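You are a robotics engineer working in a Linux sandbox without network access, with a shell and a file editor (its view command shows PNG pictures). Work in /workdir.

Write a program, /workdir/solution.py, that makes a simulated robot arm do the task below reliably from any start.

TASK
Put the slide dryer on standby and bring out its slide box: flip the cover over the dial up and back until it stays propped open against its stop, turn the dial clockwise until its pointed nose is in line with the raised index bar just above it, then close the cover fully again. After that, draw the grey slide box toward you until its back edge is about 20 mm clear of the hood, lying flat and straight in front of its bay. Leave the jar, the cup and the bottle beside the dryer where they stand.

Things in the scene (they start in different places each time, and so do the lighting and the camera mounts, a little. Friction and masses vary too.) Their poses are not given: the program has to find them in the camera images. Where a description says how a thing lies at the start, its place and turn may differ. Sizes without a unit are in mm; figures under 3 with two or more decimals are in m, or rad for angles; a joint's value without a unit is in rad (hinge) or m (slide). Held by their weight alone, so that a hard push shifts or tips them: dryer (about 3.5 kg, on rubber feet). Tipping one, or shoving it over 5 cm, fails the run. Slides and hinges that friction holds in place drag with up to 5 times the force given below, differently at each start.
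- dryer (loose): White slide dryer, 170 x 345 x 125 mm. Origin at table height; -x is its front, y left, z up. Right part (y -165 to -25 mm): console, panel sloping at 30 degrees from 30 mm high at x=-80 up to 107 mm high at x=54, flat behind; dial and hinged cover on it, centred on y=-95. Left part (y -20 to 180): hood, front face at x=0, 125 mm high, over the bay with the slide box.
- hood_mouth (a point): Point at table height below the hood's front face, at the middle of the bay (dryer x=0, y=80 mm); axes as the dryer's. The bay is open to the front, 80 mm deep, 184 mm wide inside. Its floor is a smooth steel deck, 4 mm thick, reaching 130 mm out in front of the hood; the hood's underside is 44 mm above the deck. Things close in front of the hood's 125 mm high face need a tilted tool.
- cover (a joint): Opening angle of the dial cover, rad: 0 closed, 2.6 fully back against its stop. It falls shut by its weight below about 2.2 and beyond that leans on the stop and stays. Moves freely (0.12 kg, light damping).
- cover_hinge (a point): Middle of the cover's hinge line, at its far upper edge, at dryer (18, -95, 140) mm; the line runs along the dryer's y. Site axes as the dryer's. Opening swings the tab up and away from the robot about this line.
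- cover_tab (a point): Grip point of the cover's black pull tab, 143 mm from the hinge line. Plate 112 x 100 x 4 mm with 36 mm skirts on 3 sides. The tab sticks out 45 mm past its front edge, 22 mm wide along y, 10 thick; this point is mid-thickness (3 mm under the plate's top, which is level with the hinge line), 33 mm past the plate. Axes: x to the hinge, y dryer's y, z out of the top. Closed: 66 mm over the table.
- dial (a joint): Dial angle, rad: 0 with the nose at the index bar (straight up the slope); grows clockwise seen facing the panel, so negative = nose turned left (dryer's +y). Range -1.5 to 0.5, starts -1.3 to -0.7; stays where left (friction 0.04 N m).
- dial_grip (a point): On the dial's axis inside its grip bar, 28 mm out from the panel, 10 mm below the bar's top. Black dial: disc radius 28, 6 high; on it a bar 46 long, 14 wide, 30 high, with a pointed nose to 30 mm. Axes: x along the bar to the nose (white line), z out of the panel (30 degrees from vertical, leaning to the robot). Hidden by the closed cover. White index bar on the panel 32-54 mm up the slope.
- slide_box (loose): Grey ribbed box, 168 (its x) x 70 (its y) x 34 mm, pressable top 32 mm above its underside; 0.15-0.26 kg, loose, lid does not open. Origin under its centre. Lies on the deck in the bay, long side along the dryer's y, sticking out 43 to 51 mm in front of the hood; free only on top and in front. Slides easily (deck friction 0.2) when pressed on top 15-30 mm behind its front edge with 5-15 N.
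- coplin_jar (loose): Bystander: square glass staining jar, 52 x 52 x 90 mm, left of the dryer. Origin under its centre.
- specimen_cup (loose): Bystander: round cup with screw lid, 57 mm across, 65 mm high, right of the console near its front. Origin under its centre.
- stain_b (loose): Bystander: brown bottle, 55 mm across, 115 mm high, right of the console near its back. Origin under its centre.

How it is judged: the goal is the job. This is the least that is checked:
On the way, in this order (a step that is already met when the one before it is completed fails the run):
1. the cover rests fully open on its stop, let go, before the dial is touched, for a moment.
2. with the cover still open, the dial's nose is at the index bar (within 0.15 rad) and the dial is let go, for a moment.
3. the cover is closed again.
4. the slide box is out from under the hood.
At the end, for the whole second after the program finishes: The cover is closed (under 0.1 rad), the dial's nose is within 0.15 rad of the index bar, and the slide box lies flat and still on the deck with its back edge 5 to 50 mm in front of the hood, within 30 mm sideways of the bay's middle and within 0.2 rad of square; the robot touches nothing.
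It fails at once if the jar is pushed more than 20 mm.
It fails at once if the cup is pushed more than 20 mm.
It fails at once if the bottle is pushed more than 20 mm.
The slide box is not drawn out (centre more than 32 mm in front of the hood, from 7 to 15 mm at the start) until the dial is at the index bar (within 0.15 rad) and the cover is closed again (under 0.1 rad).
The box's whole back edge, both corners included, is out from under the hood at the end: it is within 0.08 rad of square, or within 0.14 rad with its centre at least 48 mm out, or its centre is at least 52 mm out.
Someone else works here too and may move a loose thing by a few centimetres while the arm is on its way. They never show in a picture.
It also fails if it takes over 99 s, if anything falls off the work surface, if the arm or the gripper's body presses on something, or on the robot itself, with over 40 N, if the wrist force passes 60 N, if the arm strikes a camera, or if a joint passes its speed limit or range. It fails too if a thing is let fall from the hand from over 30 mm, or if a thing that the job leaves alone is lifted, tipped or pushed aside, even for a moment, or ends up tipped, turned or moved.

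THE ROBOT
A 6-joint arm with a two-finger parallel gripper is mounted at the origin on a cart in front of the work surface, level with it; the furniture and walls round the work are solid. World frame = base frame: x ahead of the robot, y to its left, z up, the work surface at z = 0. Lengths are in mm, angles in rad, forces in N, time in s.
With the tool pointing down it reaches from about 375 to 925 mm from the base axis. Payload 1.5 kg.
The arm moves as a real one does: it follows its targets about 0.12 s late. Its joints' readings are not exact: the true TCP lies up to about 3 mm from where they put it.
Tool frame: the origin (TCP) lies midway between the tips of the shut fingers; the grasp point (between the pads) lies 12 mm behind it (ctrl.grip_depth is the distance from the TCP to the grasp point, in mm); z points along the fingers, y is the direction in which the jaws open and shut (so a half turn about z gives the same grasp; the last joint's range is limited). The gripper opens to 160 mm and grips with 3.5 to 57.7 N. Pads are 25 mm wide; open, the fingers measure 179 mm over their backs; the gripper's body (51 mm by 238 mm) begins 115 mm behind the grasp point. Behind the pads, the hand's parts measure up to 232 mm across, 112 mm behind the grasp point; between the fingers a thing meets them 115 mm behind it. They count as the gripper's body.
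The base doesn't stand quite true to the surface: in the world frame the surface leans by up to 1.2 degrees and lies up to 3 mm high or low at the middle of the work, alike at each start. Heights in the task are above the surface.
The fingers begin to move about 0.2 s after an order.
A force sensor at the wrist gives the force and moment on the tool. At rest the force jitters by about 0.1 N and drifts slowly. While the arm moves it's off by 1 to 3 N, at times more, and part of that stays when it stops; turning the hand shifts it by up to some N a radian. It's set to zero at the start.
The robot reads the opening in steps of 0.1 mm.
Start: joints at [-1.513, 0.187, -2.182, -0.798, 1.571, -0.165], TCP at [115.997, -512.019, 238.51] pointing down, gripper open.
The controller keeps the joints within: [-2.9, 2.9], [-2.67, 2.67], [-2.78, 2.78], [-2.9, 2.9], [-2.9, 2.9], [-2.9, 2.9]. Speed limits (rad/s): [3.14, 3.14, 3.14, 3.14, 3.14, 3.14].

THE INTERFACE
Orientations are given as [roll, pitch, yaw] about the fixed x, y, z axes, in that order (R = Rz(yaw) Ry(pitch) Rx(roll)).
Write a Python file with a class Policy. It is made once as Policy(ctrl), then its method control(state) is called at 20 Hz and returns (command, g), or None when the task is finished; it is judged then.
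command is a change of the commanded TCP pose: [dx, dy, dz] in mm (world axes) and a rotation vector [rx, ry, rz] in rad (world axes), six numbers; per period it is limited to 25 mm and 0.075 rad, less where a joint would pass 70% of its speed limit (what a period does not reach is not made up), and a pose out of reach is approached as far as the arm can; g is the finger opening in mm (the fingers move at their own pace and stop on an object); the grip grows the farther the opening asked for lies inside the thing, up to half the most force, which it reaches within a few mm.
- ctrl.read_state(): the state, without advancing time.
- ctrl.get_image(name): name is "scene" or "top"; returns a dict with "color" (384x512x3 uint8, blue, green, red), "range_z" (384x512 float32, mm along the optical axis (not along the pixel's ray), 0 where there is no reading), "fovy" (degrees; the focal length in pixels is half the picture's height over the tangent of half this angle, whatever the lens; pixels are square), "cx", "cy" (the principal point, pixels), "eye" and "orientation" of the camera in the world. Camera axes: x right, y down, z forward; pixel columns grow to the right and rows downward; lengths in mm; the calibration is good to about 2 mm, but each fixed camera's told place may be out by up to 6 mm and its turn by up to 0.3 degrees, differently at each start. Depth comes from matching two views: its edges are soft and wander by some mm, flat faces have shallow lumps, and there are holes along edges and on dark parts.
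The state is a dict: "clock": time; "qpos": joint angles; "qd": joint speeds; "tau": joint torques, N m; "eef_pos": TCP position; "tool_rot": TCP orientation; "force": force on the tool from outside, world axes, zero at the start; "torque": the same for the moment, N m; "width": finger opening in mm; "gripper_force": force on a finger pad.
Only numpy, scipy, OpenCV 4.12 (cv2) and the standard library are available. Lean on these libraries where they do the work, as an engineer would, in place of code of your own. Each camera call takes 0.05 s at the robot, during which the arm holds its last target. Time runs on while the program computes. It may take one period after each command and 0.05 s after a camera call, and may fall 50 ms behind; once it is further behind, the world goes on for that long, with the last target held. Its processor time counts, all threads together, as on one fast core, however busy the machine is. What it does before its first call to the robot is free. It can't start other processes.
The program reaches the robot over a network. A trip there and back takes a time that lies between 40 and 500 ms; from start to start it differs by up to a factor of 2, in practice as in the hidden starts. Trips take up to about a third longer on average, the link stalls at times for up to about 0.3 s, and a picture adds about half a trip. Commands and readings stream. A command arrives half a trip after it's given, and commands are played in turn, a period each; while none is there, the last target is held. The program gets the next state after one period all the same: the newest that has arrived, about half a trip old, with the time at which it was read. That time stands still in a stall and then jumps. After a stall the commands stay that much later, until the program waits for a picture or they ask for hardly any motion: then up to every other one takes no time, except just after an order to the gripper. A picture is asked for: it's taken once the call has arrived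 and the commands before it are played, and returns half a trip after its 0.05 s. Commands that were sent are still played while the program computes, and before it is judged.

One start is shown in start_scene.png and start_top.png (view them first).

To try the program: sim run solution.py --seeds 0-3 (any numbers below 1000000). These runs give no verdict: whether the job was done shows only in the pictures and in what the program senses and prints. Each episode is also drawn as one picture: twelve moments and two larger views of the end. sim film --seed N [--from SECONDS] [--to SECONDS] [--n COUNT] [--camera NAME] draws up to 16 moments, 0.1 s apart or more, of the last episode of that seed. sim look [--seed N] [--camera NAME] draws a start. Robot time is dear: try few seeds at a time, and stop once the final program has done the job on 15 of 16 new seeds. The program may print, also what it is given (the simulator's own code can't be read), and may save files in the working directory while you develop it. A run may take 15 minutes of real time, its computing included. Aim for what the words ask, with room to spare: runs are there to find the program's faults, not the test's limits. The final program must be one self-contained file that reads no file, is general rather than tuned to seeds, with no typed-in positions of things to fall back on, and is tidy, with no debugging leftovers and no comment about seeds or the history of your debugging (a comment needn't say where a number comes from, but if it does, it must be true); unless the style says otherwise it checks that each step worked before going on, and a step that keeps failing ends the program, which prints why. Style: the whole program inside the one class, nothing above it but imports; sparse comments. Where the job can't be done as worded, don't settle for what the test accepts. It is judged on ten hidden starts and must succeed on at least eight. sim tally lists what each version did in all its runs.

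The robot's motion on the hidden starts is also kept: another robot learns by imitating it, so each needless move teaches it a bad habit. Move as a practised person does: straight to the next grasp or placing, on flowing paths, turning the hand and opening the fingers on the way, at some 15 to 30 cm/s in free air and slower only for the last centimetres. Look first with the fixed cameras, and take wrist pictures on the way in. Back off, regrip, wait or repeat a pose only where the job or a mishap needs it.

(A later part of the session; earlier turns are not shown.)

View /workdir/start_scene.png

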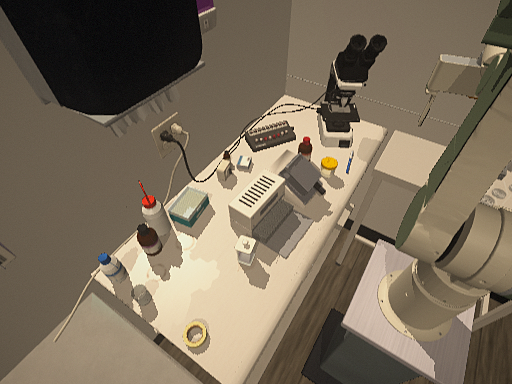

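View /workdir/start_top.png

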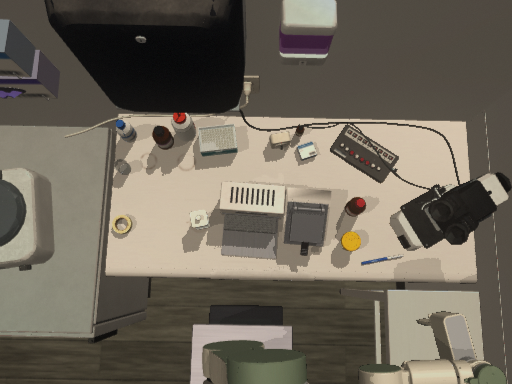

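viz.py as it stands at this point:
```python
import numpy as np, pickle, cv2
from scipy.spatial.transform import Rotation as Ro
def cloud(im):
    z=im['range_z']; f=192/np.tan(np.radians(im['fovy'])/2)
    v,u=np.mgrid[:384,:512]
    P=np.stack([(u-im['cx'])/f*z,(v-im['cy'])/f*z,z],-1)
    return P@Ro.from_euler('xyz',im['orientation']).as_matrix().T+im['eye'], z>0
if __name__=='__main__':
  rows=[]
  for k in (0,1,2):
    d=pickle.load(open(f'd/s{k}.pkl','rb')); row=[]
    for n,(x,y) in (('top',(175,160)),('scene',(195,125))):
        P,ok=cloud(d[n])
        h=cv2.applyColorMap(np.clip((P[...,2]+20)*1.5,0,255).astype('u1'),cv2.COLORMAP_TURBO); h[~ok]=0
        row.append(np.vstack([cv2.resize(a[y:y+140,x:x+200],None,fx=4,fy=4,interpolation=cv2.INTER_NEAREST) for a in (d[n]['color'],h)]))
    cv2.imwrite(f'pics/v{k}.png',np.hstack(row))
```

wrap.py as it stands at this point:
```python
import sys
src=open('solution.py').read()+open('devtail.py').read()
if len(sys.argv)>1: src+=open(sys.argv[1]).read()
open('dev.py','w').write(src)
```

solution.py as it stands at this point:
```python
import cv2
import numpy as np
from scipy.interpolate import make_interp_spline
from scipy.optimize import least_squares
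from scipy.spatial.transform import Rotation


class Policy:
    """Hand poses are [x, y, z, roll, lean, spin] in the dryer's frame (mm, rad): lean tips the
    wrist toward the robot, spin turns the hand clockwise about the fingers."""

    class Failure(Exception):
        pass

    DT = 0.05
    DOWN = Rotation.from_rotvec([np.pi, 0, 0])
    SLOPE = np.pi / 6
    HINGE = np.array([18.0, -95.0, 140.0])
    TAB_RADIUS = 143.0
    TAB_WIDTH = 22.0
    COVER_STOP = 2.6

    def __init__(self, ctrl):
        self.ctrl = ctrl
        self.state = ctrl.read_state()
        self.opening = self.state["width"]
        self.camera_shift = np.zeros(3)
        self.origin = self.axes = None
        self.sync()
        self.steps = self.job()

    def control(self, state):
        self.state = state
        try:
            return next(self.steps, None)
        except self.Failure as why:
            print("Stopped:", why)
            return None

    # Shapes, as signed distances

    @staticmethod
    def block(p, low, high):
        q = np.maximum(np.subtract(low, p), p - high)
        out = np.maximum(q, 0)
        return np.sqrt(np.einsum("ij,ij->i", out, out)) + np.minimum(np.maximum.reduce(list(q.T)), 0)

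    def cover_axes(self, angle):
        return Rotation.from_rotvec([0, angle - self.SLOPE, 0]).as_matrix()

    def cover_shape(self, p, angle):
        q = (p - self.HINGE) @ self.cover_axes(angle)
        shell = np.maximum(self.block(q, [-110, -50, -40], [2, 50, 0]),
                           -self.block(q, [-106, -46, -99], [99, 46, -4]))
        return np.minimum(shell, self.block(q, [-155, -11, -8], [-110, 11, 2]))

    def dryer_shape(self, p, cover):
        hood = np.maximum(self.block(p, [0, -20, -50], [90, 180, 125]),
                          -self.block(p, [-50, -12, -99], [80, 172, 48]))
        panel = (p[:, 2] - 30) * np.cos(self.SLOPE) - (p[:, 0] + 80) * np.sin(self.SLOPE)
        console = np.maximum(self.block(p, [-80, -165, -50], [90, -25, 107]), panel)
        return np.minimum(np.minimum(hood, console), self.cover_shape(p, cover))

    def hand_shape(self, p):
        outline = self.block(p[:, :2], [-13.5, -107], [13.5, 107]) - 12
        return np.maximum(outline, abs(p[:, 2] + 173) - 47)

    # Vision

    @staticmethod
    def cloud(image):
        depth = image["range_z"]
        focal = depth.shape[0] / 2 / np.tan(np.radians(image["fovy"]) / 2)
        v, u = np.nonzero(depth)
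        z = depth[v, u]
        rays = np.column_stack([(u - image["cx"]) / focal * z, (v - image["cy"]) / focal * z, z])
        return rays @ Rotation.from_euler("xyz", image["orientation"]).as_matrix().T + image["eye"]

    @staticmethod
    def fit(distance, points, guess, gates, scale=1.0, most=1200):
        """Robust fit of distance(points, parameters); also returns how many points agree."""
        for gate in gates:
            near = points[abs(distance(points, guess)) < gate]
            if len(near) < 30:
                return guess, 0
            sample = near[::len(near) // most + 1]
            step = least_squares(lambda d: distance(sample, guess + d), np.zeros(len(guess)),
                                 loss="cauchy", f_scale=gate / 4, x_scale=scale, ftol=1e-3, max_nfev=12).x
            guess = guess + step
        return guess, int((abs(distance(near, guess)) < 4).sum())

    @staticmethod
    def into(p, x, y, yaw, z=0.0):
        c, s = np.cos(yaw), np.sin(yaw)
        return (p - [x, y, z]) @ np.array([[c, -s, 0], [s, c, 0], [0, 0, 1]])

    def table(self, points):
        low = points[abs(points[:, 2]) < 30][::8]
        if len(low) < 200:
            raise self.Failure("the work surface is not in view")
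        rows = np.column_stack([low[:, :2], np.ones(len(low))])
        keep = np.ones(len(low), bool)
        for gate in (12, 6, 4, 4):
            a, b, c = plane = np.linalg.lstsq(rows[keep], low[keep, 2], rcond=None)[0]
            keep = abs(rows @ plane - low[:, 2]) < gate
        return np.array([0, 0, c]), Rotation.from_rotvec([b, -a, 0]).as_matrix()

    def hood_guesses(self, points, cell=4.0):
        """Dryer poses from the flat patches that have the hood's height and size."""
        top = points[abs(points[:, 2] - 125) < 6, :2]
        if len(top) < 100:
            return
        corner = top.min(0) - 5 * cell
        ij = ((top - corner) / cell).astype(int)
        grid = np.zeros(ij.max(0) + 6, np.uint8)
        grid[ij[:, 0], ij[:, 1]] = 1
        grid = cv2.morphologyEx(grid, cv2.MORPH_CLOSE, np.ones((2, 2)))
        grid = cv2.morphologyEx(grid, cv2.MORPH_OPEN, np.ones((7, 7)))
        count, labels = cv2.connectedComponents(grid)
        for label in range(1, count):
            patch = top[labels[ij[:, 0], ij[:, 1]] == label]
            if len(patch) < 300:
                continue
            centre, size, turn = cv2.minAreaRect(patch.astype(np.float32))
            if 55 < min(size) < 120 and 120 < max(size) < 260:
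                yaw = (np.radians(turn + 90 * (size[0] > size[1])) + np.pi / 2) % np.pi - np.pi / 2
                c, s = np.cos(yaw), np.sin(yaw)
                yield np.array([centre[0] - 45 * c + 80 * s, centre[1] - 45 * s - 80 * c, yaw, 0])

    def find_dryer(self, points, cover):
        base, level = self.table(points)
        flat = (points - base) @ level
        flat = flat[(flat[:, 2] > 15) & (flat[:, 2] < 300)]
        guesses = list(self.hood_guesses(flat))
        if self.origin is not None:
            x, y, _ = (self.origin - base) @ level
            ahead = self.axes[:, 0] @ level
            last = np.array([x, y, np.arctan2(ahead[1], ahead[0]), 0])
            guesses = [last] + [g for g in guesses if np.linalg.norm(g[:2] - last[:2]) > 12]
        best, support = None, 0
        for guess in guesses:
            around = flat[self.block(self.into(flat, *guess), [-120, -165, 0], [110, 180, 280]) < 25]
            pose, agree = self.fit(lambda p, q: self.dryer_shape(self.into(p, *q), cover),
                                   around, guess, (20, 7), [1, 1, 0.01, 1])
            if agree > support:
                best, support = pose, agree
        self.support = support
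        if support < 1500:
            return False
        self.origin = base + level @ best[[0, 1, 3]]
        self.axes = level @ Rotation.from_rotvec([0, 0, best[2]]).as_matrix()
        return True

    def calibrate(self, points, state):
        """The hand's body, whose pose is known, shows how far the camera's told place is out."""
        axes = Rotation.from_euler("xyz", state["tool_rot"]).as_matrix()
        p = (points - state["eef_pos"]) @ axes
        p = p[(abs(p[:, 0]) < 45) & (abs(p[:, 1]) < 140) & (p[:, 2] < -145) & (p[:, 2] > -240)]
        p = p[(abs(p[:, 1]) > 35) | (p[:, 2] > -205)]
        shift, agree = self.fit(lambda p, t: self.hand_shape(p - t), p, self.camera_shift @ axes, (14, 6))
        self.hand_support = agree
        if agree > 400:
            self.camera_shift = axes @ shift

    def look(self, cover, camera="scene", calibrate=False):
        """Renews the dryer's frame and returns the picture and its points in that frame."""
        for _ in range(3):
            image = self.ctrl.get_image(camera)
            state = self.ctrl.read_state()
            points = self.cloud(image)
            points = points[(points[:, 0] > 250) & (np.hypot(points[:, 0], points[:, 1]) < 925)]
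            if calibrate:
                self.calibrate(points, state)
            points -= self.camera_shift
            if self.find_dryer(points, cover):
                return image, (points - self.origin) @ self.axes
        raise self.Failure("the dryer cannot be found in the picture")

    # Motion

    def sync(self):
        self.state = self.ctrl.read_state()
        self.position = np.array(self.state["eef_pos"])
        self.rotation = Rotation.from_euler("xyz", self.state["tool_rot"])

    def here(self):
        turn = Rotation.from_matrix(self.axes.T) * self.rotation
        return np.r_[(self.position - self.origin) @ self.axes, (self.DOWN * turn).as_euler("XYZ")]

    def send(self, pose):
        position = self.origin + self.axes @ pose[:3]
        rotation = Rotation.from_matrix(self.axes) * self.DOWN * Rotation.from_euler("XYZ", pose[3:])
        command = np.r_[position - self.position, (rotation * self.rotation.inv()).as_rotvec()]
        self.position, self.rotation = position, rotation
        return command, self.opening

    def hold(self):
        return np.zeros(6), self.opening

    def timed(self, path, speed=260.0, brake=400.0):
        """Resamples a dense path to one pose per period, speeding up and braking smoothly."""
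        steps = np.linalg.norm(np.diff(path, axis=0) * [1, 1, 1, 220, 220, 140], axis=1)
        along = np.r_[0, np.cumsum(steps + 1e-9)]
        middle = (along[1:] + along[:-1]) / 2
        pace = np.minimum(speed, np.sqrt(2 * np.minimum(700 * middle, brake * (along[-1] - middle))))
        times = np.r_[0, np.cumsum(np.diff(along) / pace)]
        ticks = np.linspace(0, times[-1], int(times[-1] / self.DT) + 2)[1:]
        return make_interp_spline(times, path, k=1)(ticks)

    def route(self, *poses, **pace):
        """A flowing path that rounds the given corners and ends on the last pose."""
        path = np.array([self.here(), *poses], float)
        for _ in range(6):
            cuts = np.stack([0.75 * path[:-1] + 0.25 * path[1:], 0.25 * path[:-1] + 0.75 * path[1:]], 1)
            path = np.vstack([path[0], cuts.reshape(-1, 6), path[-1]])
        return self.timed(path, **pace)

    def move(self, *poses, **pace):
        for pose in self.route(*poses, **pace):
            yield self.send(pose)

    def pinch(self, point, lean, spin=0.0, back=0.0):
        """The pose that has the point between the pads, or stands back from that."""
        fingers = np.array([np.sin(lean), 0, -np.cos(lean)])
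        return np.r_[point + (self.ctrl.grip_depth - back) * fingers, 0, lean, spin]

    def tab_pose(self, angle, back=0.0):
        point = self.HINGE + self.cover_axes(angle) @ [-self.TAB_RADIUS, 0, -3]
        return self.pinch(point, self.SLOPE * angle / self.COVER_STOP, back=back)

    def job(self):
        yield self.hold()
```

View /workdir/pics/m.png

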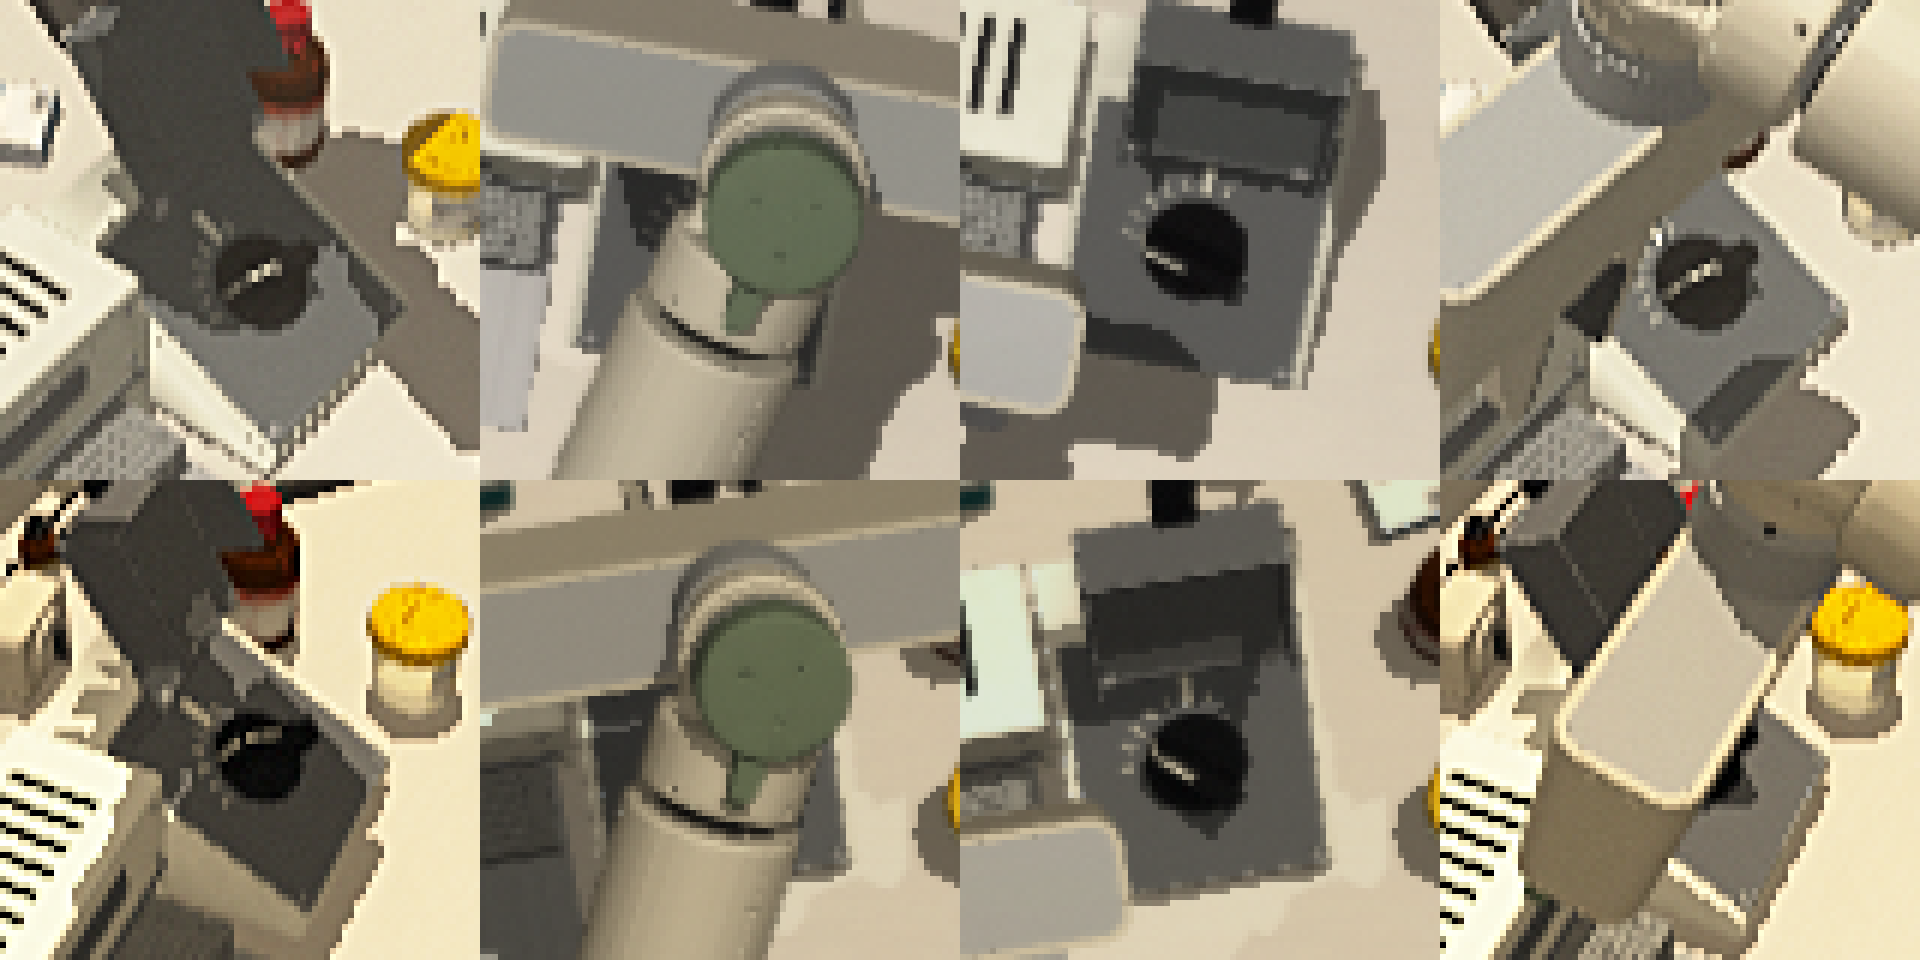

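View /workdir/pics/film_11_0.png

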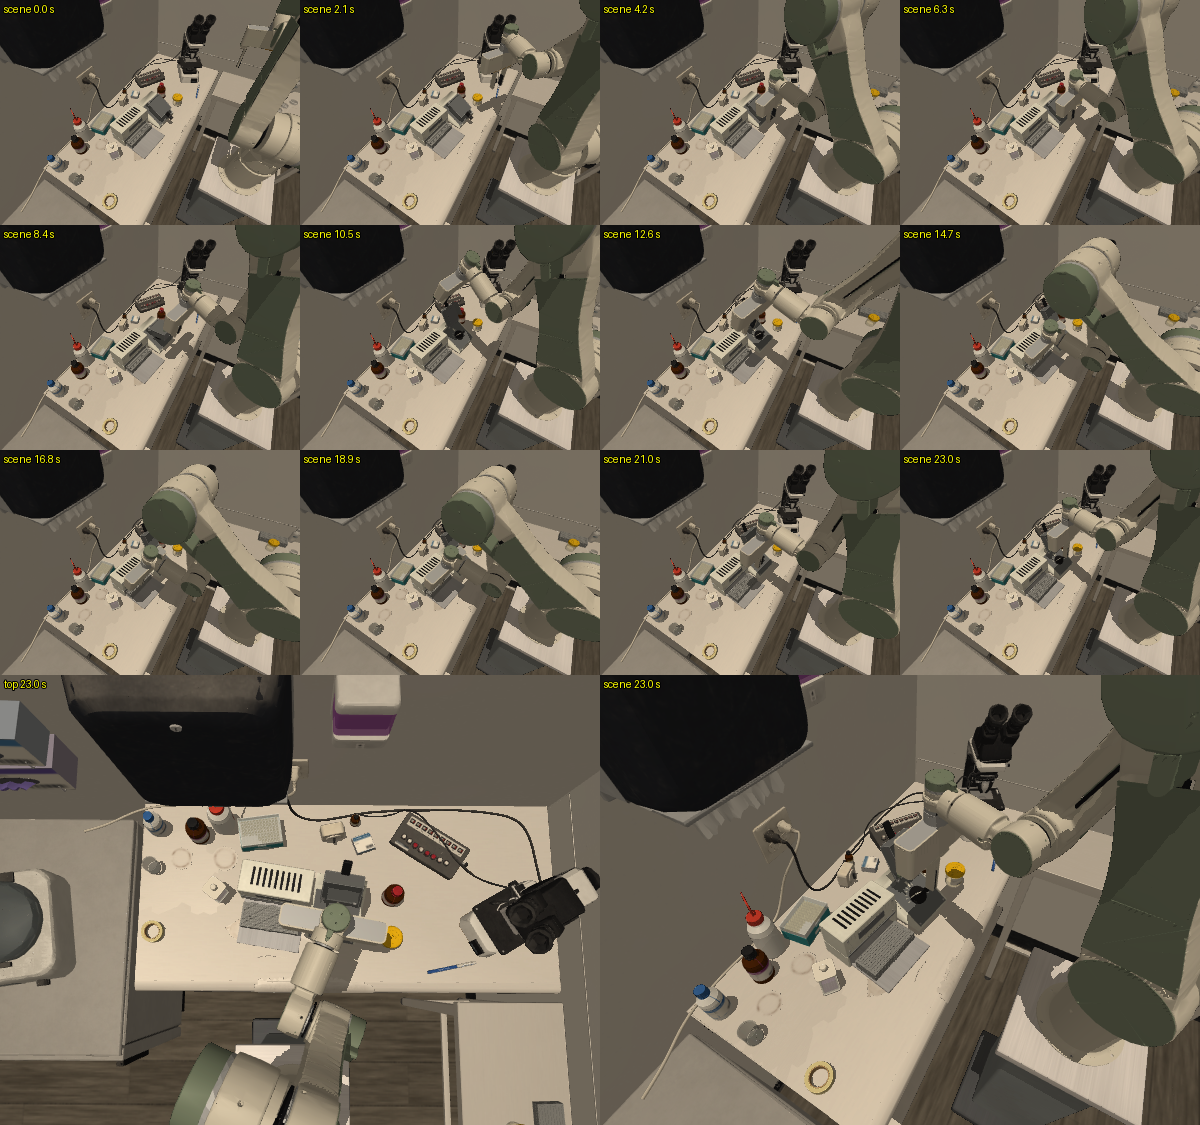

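```bash
cd /workdir; cat > a8.py <<'E'
import pickle,cv2,numpy as np,sys
from viz import *
rows=[]
up=np.array([np.cos(np.pi/6),0,.5]); nn=np.array([-.5,0,np.cos(np.pi/6)]); 
for t in sys.argv[1:]:
    log,ims=pickle.load(open(f'd/r_{t}.pkl','rb')); o,A,sh=ims[2][3:]
    row=[]
    for k,n in ((2,0),(2,6),(2,38)):
        im=ims[k][1]; f=192/np.tan(np.radians(im['fovy'])/2)
        s,y=np.meshgrid(np.arange(150,0,-.25),np.arange(60,-60,-.25),indexing='ij')
        p=np.array([-80,-95,30])+s[...,None]*up+y[...,None]*[0,1,0]+n*nn
        c=(o+p@A.T+sh-im['eye'])@Ro.from_euler('xyz',im['orientation']).as_matrix()
        r=cv2.remap(im['color'],(c[...,0]/c[...,2]*f+im['cx']).astype('f4'),(c[...,1]/c[...,2]*f+im['cy']).astype('f4'),cv2.INTER_LINEAR)
        r=cv2.convertScaleAbs(r,alpha=1.8); r[::40,::4]=(0,255,0); r[::4,::40]=(0,255,0)
        row.append(r)
    P,ok=cloud(im); l=(P[ok]-sh-o)@A-[-80,-95,30]; s,y,n=l@up,l[:,1],l@nn
    r=np.zeros_like(r); m=(s>0)&(s<150)&(abs(y)<60)&(n<60)&(n>-10)
    col=cv2.applyColorMap(np.clip((n[m]+10)*4.5,0,255).astype('u1'),cv2.COLORMAP_TURBO)[:,0]
    for a,b,c in zip(s[m],y[m],col): cv2.circle(r,(int((60-b)*4),int((150-a)*4)),4,c.tolist(),-1)
    r[::40,::4]=(0,255,0); r[::4,::40]=(0,255,0)
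    row.append(r)
    rows.append(np.hstack(row))
cv2.imwrite('pics/m.png',np.vstack(rows))
E
python a8.py 537_-28 563_25
```

View /workdir/pics/m.png

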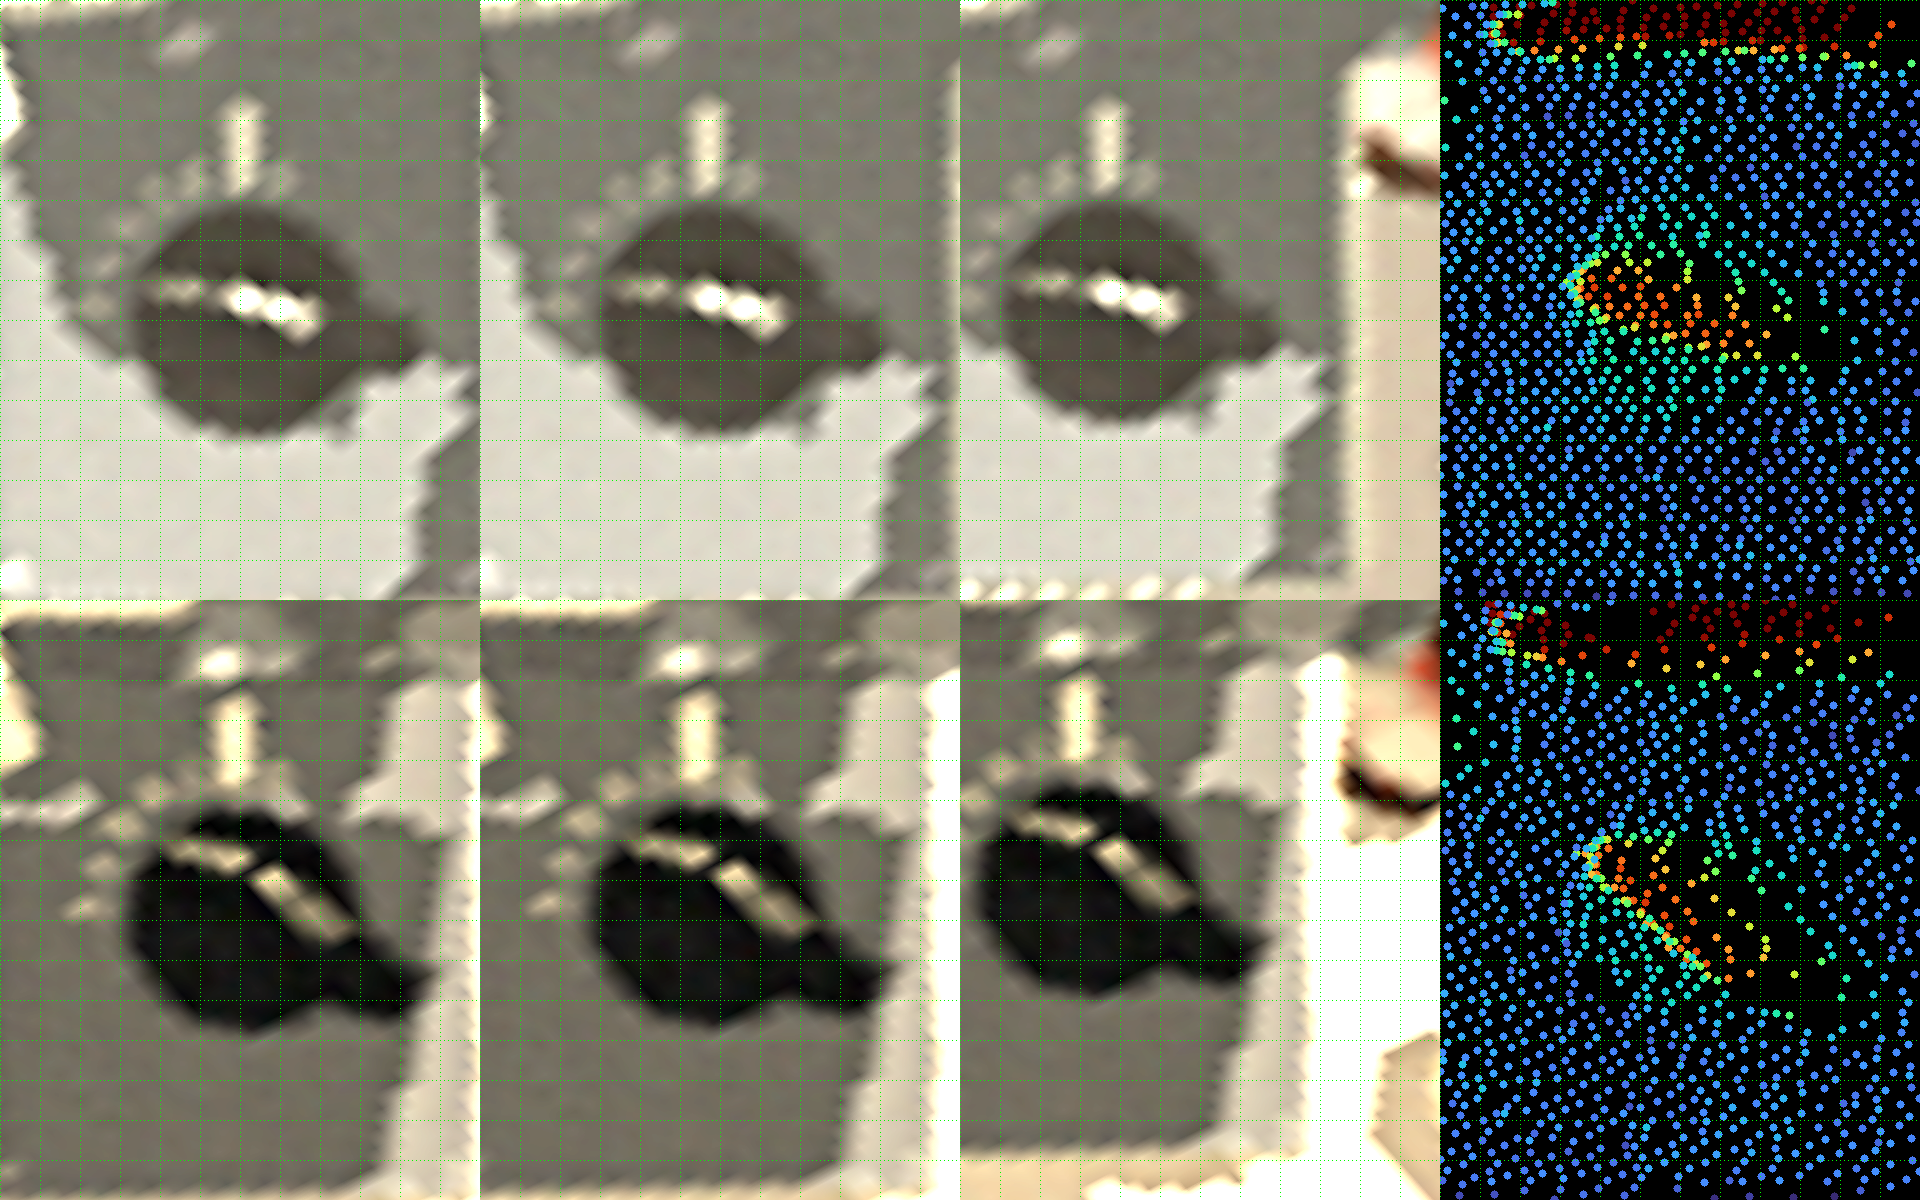

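```bash
cd /workdir; cat > mk.py <<'E'
s=open('solution.py').read()
s=s.replace("from scipy.optimize","from scipy.ndimage import map_coordinates, uniform_filter1d\nfrom scipy.optimize")
s=s.replace('''    COVER_STOP = 2.6
''','''    COVER_STOP = 2.6
    PANEL = Rotation.from_rotvec([0, -SLOPE, 0]).as_matrix()
    DIAL = np.array([-80.0, -95.0, 30.0]) + PANEL @ [70, 0, 0]
    BAR_WIDTH = 14.0
    BOX_GOAL = np.array([-55.0, 80.0])
    TRIES = 3
''')
s=s.replace('''    # Vision
''','''    def box_shape(self, p, pose):
        return self.block(self.into(p, *pose), [-35, -84, -50], [35, 84, 37])

    # Vision
''')
a=s.index("    # Motion")
s=s[:a]+'''    def cover_is_at(self, points, angle):
        points = points[abs(points[:, 1] - self.HINGE[1]) < 58]
        points = points[(points - self.DIAL) @ self.PANEL[:, 2] > 10]
        (seen,), agree = self.fit(lambda p, a: self.cover_shape(p, a[0]), points,
                                  np.array([float(angle)]), (15, 6), 0.01, 400)
        print("cover", seen, agree)
        return agree > 300 and abs(seen - angle) < 0.08

    def dial_angle(self, image):
        """The direction of the white line on the dial's bar: bright with dark on both sides."""
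        angles = np.arange(-1.5, 0.51, 0.025)
        angle, offset, side, along = np.meshgrid(angles, np.arange(-4, 4.1), [-5, 0, 5], np.arange(4, 23, 2),
                                                 indexing="ij", sparse=True)
        across = offset + side
        up, left = along * np.cos(angle) + across * np.sin(angle), across * np.cos(angle) - along * np.sin(angle)
        spots = self.DIAL + np.stack([up, left, np.full_like(up, 38)], -1) @ self.PANEL.T
        spots = self.origin + spots @ self.axes.T + self.camera_shift - image["eye"]
        x, y, z = np.moveaxis(spots @ Rotation.from_euler("xyz", image["orientation"]).as_matrix(), -1, 0)
        focal = self.focal(image)
        grey = map_coordinates(image["color"].mean(2), [y / z * focal + image["cy"], x / z * focal + image["cx"]],
                               order=1)
        contrast = (grey[:, :, 1] - np.maximum(grey[:, :, 0], grey[:, :, 2])).mean(-1).max(-1)
        print("dial", angles[contrast.argmax()], contrast.max())
        return angles[contrast.argmax()] if contrast.max() > 8 else None

    def box_pose(self, points):
        """The slide box's centre and turn, from the part of it that is in front of the hood."""
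        points = points[self.block(points, [-135, -18, 12], [-6, 185, 45]) < 0]
        top = points[points[:, 2] > 32]
        if len(top) > 100:
            guess = np.array([np.percentile(top[:, 0], 3) + 35, np.median(top[:, 1]), 0])
            pose, agree = self.fit(self.box_shape, points, guess, (16, 6), [1, 1, 0.01], 600)
            print("box", pose, agree)
            if agree > 200:
                return pose
        raise self.Failure("the slide box cannot be found in the picture")

'''+s[a:]
s=s.replace('''    @staticmethod
    def cloud(image):
        depth = image["range_z"]
        focal = depth.shape[0] / 2 / np.tan(np.radians(image["fovy"]) / 2)
''','''    @staticmethod
    def focal(image):
        return len(image["color"]) / 2 / np.tan(np.radians(image["fovy"]) / 2)

    def cloud(self, image):
        depth, focal = image["range_z"], self.focal(image)
''')
a=s.index("    def hold(self)")
s=s[:a]+'''    def hold(self, periods=1):
        for _ in range(periods):
            yield np.zeros(6), self.opening

    def timed(self, path, speed=270.0, brake=450.0):
        """Resamples a dense path to one pose per period, speeding up and braking smoothly."""
        steps = np.linalg.norm(np.diff(path, axis=0) * [1, 1, 1, 250, 250, 140], axis=1)
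        along = np.r_[0, np.cumsum(steps + 1e-6)]
        middle = (along[1:] + along[:-1]) / 2
        pace = np.minimum(speed, np.sqrt(2 * np.minimum(800 * middle, brake * (along[-1] - middle))))
        times = np.r_[0, np.cumsum(np.diff(along) / pace)]
        poses = make_interp_spline(times, path, k=1)(np.linspace(0, times[-1], int(times[-1] / self.DT) + 2))
        return uniform_filter1d(np.vstack([poses, poses[-1]]), 3, axis=0, mode="nearest")

    def route(self, *poses, **pace):
        """A flowing path that rounds the given corners and ends on the last pose."""
        path = np.array([self.here(), *poses], float)
        for _ in range(6):
            cuts = np.stack([0.75 * path[:-1] + 0.25 * path[1:], 0.25 * path[:-1] + 0.75 * path[1:]], 1)
            path = np.vstack([path[0], cuts.reshape(-1, 6), path[-1]])
        return self.timed(path, **pace)

    def follow(self, poses, opening=None, lead=0):
        """Plays the poses, and orders the fingers to the opening `lead` periods before the end."""
        calm = np.array(self.state["force"])
        for i, pose in enumerate(poses):
            if np.linalg.norm(self.state["force"] - calm) > 28:
                self.sync_after_stop = True
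                raise self.Failure("the hand is blocked")
            if opening is not None and len(poses) - 1 - i <= lead:
                self.opening = opening
            yield self.send(pose)

    def pinch(self, point, lean, spin=0.0, back=0.0):
        """The pose that has the point between the pads, or stands back from that."""
        fingers = np.array([np.sin(lean), 0, -np.cos(lean)])
        return np.r_[point + (self.ctrl.grip_depth - back) * fingers, 0, lean, spin]

    def tab_pose(self, angle, back=0.0):
        """Upright at first to spare the elbow, then leaning to keep the wrist away from the wall."""
        point = self.HINGE + self.cover_axes(angle) @ [-self.TAB_RADIUS, 0, -3]
        return self.pinch(point, 0.38 * np.sin(np.pi / 2 * (angle / self.COVER_STOP) ** 2), back=back)

    def dial_pose(self, angle, back=0.0):
        return self.pinch(self.DIAL + self.PANEL @ [0, 0, 28], self.SLOPE, angle, back)

    def holds(self, width):
        return abs(self.state["width"] - width) < 1.5 and self.state["gripper_force"] > 2

    def await_grip(self, width):
        for _ in range(30):
            if self.holds(width):
                return True
            yield from self.hold()
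        return False

    def let_go(self, width):
        self.opening = width + 24
        for _ in range(40):
            if self.state["width"] > width + 3:
                return
            yield from self.hold()
        raise self.Failure("the fingers do not open")

    # The job

    def job(self):
        self.look(0, "top")
        self.opening = self.TAB_WIDTH + 24
        hover = self.tab_pose(0, 66)
        middle = (self.here() + hover) / 2
        middle[:2] += 0.15 * (middle[:2] + (self.origin @ self.axes)[:2])
        middle[2] += 30
        yield from self.follow(self.route(middle, hover + [0, 0, 25, 0, 0, 0], hover))
        yield from self.hold(2)
        self.look(0, calibrate=True)
        self.sync()
        yield from self.follow(self.route(self.tab_pose(0)), 21.7, 4)
        print("grip", (yield from self.await_grip(22)))
        arc = np.array([self.tab_pose(a) for a in np.linspace(0, 2.59, 200)])
        yield from self.follow(self.timed(arc, speed=210), 46, 1)
        yield from self.let_go(22)
        image, points = self.look(2.6, calibrate=True)
        self.cover_is_at(points, 2.6)
        self.box_pose(points)
        angle = self.dial_angle(image)
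        def corridor(angle):
            return [self.tab_pose(2.6, 40), [-15, -95, 292, 0, 0.38, 0.15 * angle], [-40, -95, 190, 0, 0.38, 0.75 * angle],
                    self.dial_pose(angle, 55)]
        self.opening = 38
        yield from self.follow(self.route(*corridor(angle), self.dial_pose(angle)), 10, 3)
        print("grip", (yield from self.await_grip(14)))
        yield from self.follow(self.route(self.dial_pose(0), speed=200), 38, 0)
        yield from self.let_go(14)
        self.opening = 46
        yield from self.follow(self.route(*corridor(0)[::-1], self.tab_pose(2.6)), 21.7, 4)
        image, points = self.look(2.6)
        self.dial_angle(image)
        print("grip", (yield from self.await_grip(22)))
        arc = np.array([self.tab_pose(a) for a in np.linspace(2.6, 0, 200)])
        yield from self.follow(self.timed(arc, speed=210, brake=300), 46, 1)
        yield from self.let_go(22)
        image, points = self.look(0, calibrate=True)
        self.cover_is_at(points, 0)
        x, y, yaw = self.box_pose(points)
        press = np.array([x - 11 * np.cos(yaw), y - 11 * np.sin(yaw), 41, 0, 0.3, -yaw])
        poses = self.route(self.tab_pose(0, 65), press + [-25, -20, 70, 0, -0.05, 0], press + [-8, 0, 25, 0, 0, 0], press)
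        yield from self.follow(poses, 0, len(poses) - 8)
        free = self.state["force"][2]
        depth = 0
        for _ in range(60):
            push = self.state["force"][2] - free
            if push > 5:
                break
            depth += 0.025 * (10 - push)
            yield self.send(press - [0, 0, depth, 0, 0, 0])
        goal = np.array([self.BOX_GOAL[0] - 13, self.BOX_GOAL[1], 41, 0, 0.3, 0])
        for pose in self.timed(np.linspace(press, goal, 50), speed=60, brake=200):
            depth += 0.02 * (10 - self.state["force"][2] + free)
            yield self.send(pose - [0, 0, depth, 0, 0, 0])
        yield from self.follow(self.route(self.here() + [0, 0, 80, 0, 0, 0], [-85, -70, 150, 0, 0, 0]))
        image, points = self.look(0)
        self.box_pose(points)
        self.cover_is_at(points, 0)
'''
open('solution.py','w').write(s)
E
python mk.py; python wrap.py; sim run dev.py --seeds 2-4
```

```text
seed 2: ran (21.98 s, 0.14 s of it while the program computed)
  peaks (forces smoothed over 0.04 s; joint_speed as a share of its limit): {'wrist_N': 14.14, 'joint_speed': 0.7}
  printed:
    tag 558_30
    look (0, 'top') t=0.12 [5.588e+02 3.000e+01 5.000e-01] -0.155 [0. 0. 0.] 3526 
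    look (0,) t=3.21 [554.8  30.8   0.9] -0.142 [-0.4  2.4 -6.2] 3812 1305
    grip True
    look (2.6,) t=7.08 [554.7  32.    0. ] -0.146 [-0.3  1.2 -5.1] 4840 1468
    cover 2.5712625556354283 918
    box [-1.04140785e+01  8.04283408e+01 -2.89629969e-02] 767
    dial -1.0750000000000015 108.31741621146713
    grip True
    look (2.6,) t=12.99 [ 5.543e+02  3.250e+01 -2.000e-01] -0.149 [-0.3  1.2 -5.1] 4808 1468
    dial -0.02500000000000524 85.03254440658841
    grip True
    look (0,) t=15.95 [554.3  30.8   0.8] -0.145 [ 0.3  2.3 -5.7] 3504 1142
    cover 0.034434790597594994 278
    box [-9.38547465e+00  8.14886877e+01 -1.23688784e-02] 736
    look (0,) t=20.56 [554.2  31.1   0.7] -0.145 [ 0.3  2.3 -5.7] 3605 1142
    box [-5.09500222e+01  8.02575408e+01  2.73649105e-02] 1222
    cover -0.007001650445606116 438
seed 3: ran (22.39 s, 0.1 s of it while the program computed)
  peaks (forces smoothed over 0.04 s; joint_speed as a share of its limit): {'wrist_N': 12.04, 'joint_speed': 0.7}
  printed:
    tag 544_34
    look (0, 'top') t=0.15 [544.2  34.9   0.6] 0.014 [0. 0. 0.] 3491 
    look (0,) t=3.30 [546.3  39.7   1.5] 0.024 [ 3.3 -0.5  0.9] 4189 1147
    grip True
    look (2.6,) t=7.32 [546.2  39.8   0.9] 0.026 [ 3.1 -0.3  1.9] 4746 1359
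    cover 2.5852718173378375 869
    box [-1.29567308e+01  7.89486685e+01 -2.24850414e-02] 788
    dial -1.2750000000000008 54.223179518628754
    grip True
    look (2.6,) t=13.53 [546.2  39.4   1. ] 0.025 [ 3.1 -0.3  1.9] 4698 1359
    dial 0.12499999999999423 29.993779335406703
    grip True
    look (0,) t=16.57 [546.   40.6   2.3] 0.030 [ 3.5 -1.4  0.3] 3851 987
    cover 0.05752242705788241 506
    box [-1.34565194e+01  7.88156053e+01 -1.31487738e-02] 768
    look (0,) t=21.00 [545.9  40.6   2.3] 0.026 [ 3.5 -1.4  0.3] 3817 987
    box [-5.32555321e+01  7.91192562e+01 -7.23775814e-03] 1205
    cover -0.005483977279238926 462
seed 4: ran (22.84 s, 0.31 s of it while the program computed)
  peaks (forces smoothed over 0.04 s; joint_speed as a share of its limit): {'wrist_N': 23.85, 'joint_speed': 0.7}
  printed:
    tag 522_68
    look (0, 'top') t=0.15 [522.2  68.9  -6.9] -0.018 [0. 0. 0.] 3673 
    look (0,) t=3.39 [525.4  68.8   2.6] -0.002 [ 0.9 -2.4  1.5] 4236 1151
    grip True
    look (2.6,) t=7.77 [524.4  68.4   1.5] -0.009 [ 1.  -2.   2.8] 4859 1360
    cover 2.6237791670123105 854
    box [-5.93827453e+00  7.91045949e+01  1.16279500e-02] 709
    dial -1.0250000000000017 36.79709746428078
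    grip True
    look (2.6,) t=13.78 [525.2  68.1   1.2] -0.004 [ 1.  -2.   2.8] 4806 1360
    dial 0.12499999999999423 17.48300851968878
    grip True
    look (0,) t=16.82 [525.5  68.6   1.8] -0.003 [ 1.1 -2.5  2.2] 3970 978
    cover 0.03334181256334699 549
    box [-6.35436868e+00  8.00601003e+01  2.32354852e-02] 726
    look (0,) t=21.42 [526.1  68.5   2.1] 0.003 [ 1.1 -2.5  2.2] 3859 978
    box [-5.19486102e+01  7.83703817e+01 -1.67561162e-02] 1290
    cover -0.0068620236874356415 438
seed 2 drawn, picture: /workdir/pics/film_14_2.png
seed 3 drawn, picture: /workdir/pics/film_14_3.png
seed 4 drawn, picture: /workdir/pics/film_14_4.png
3 run
```

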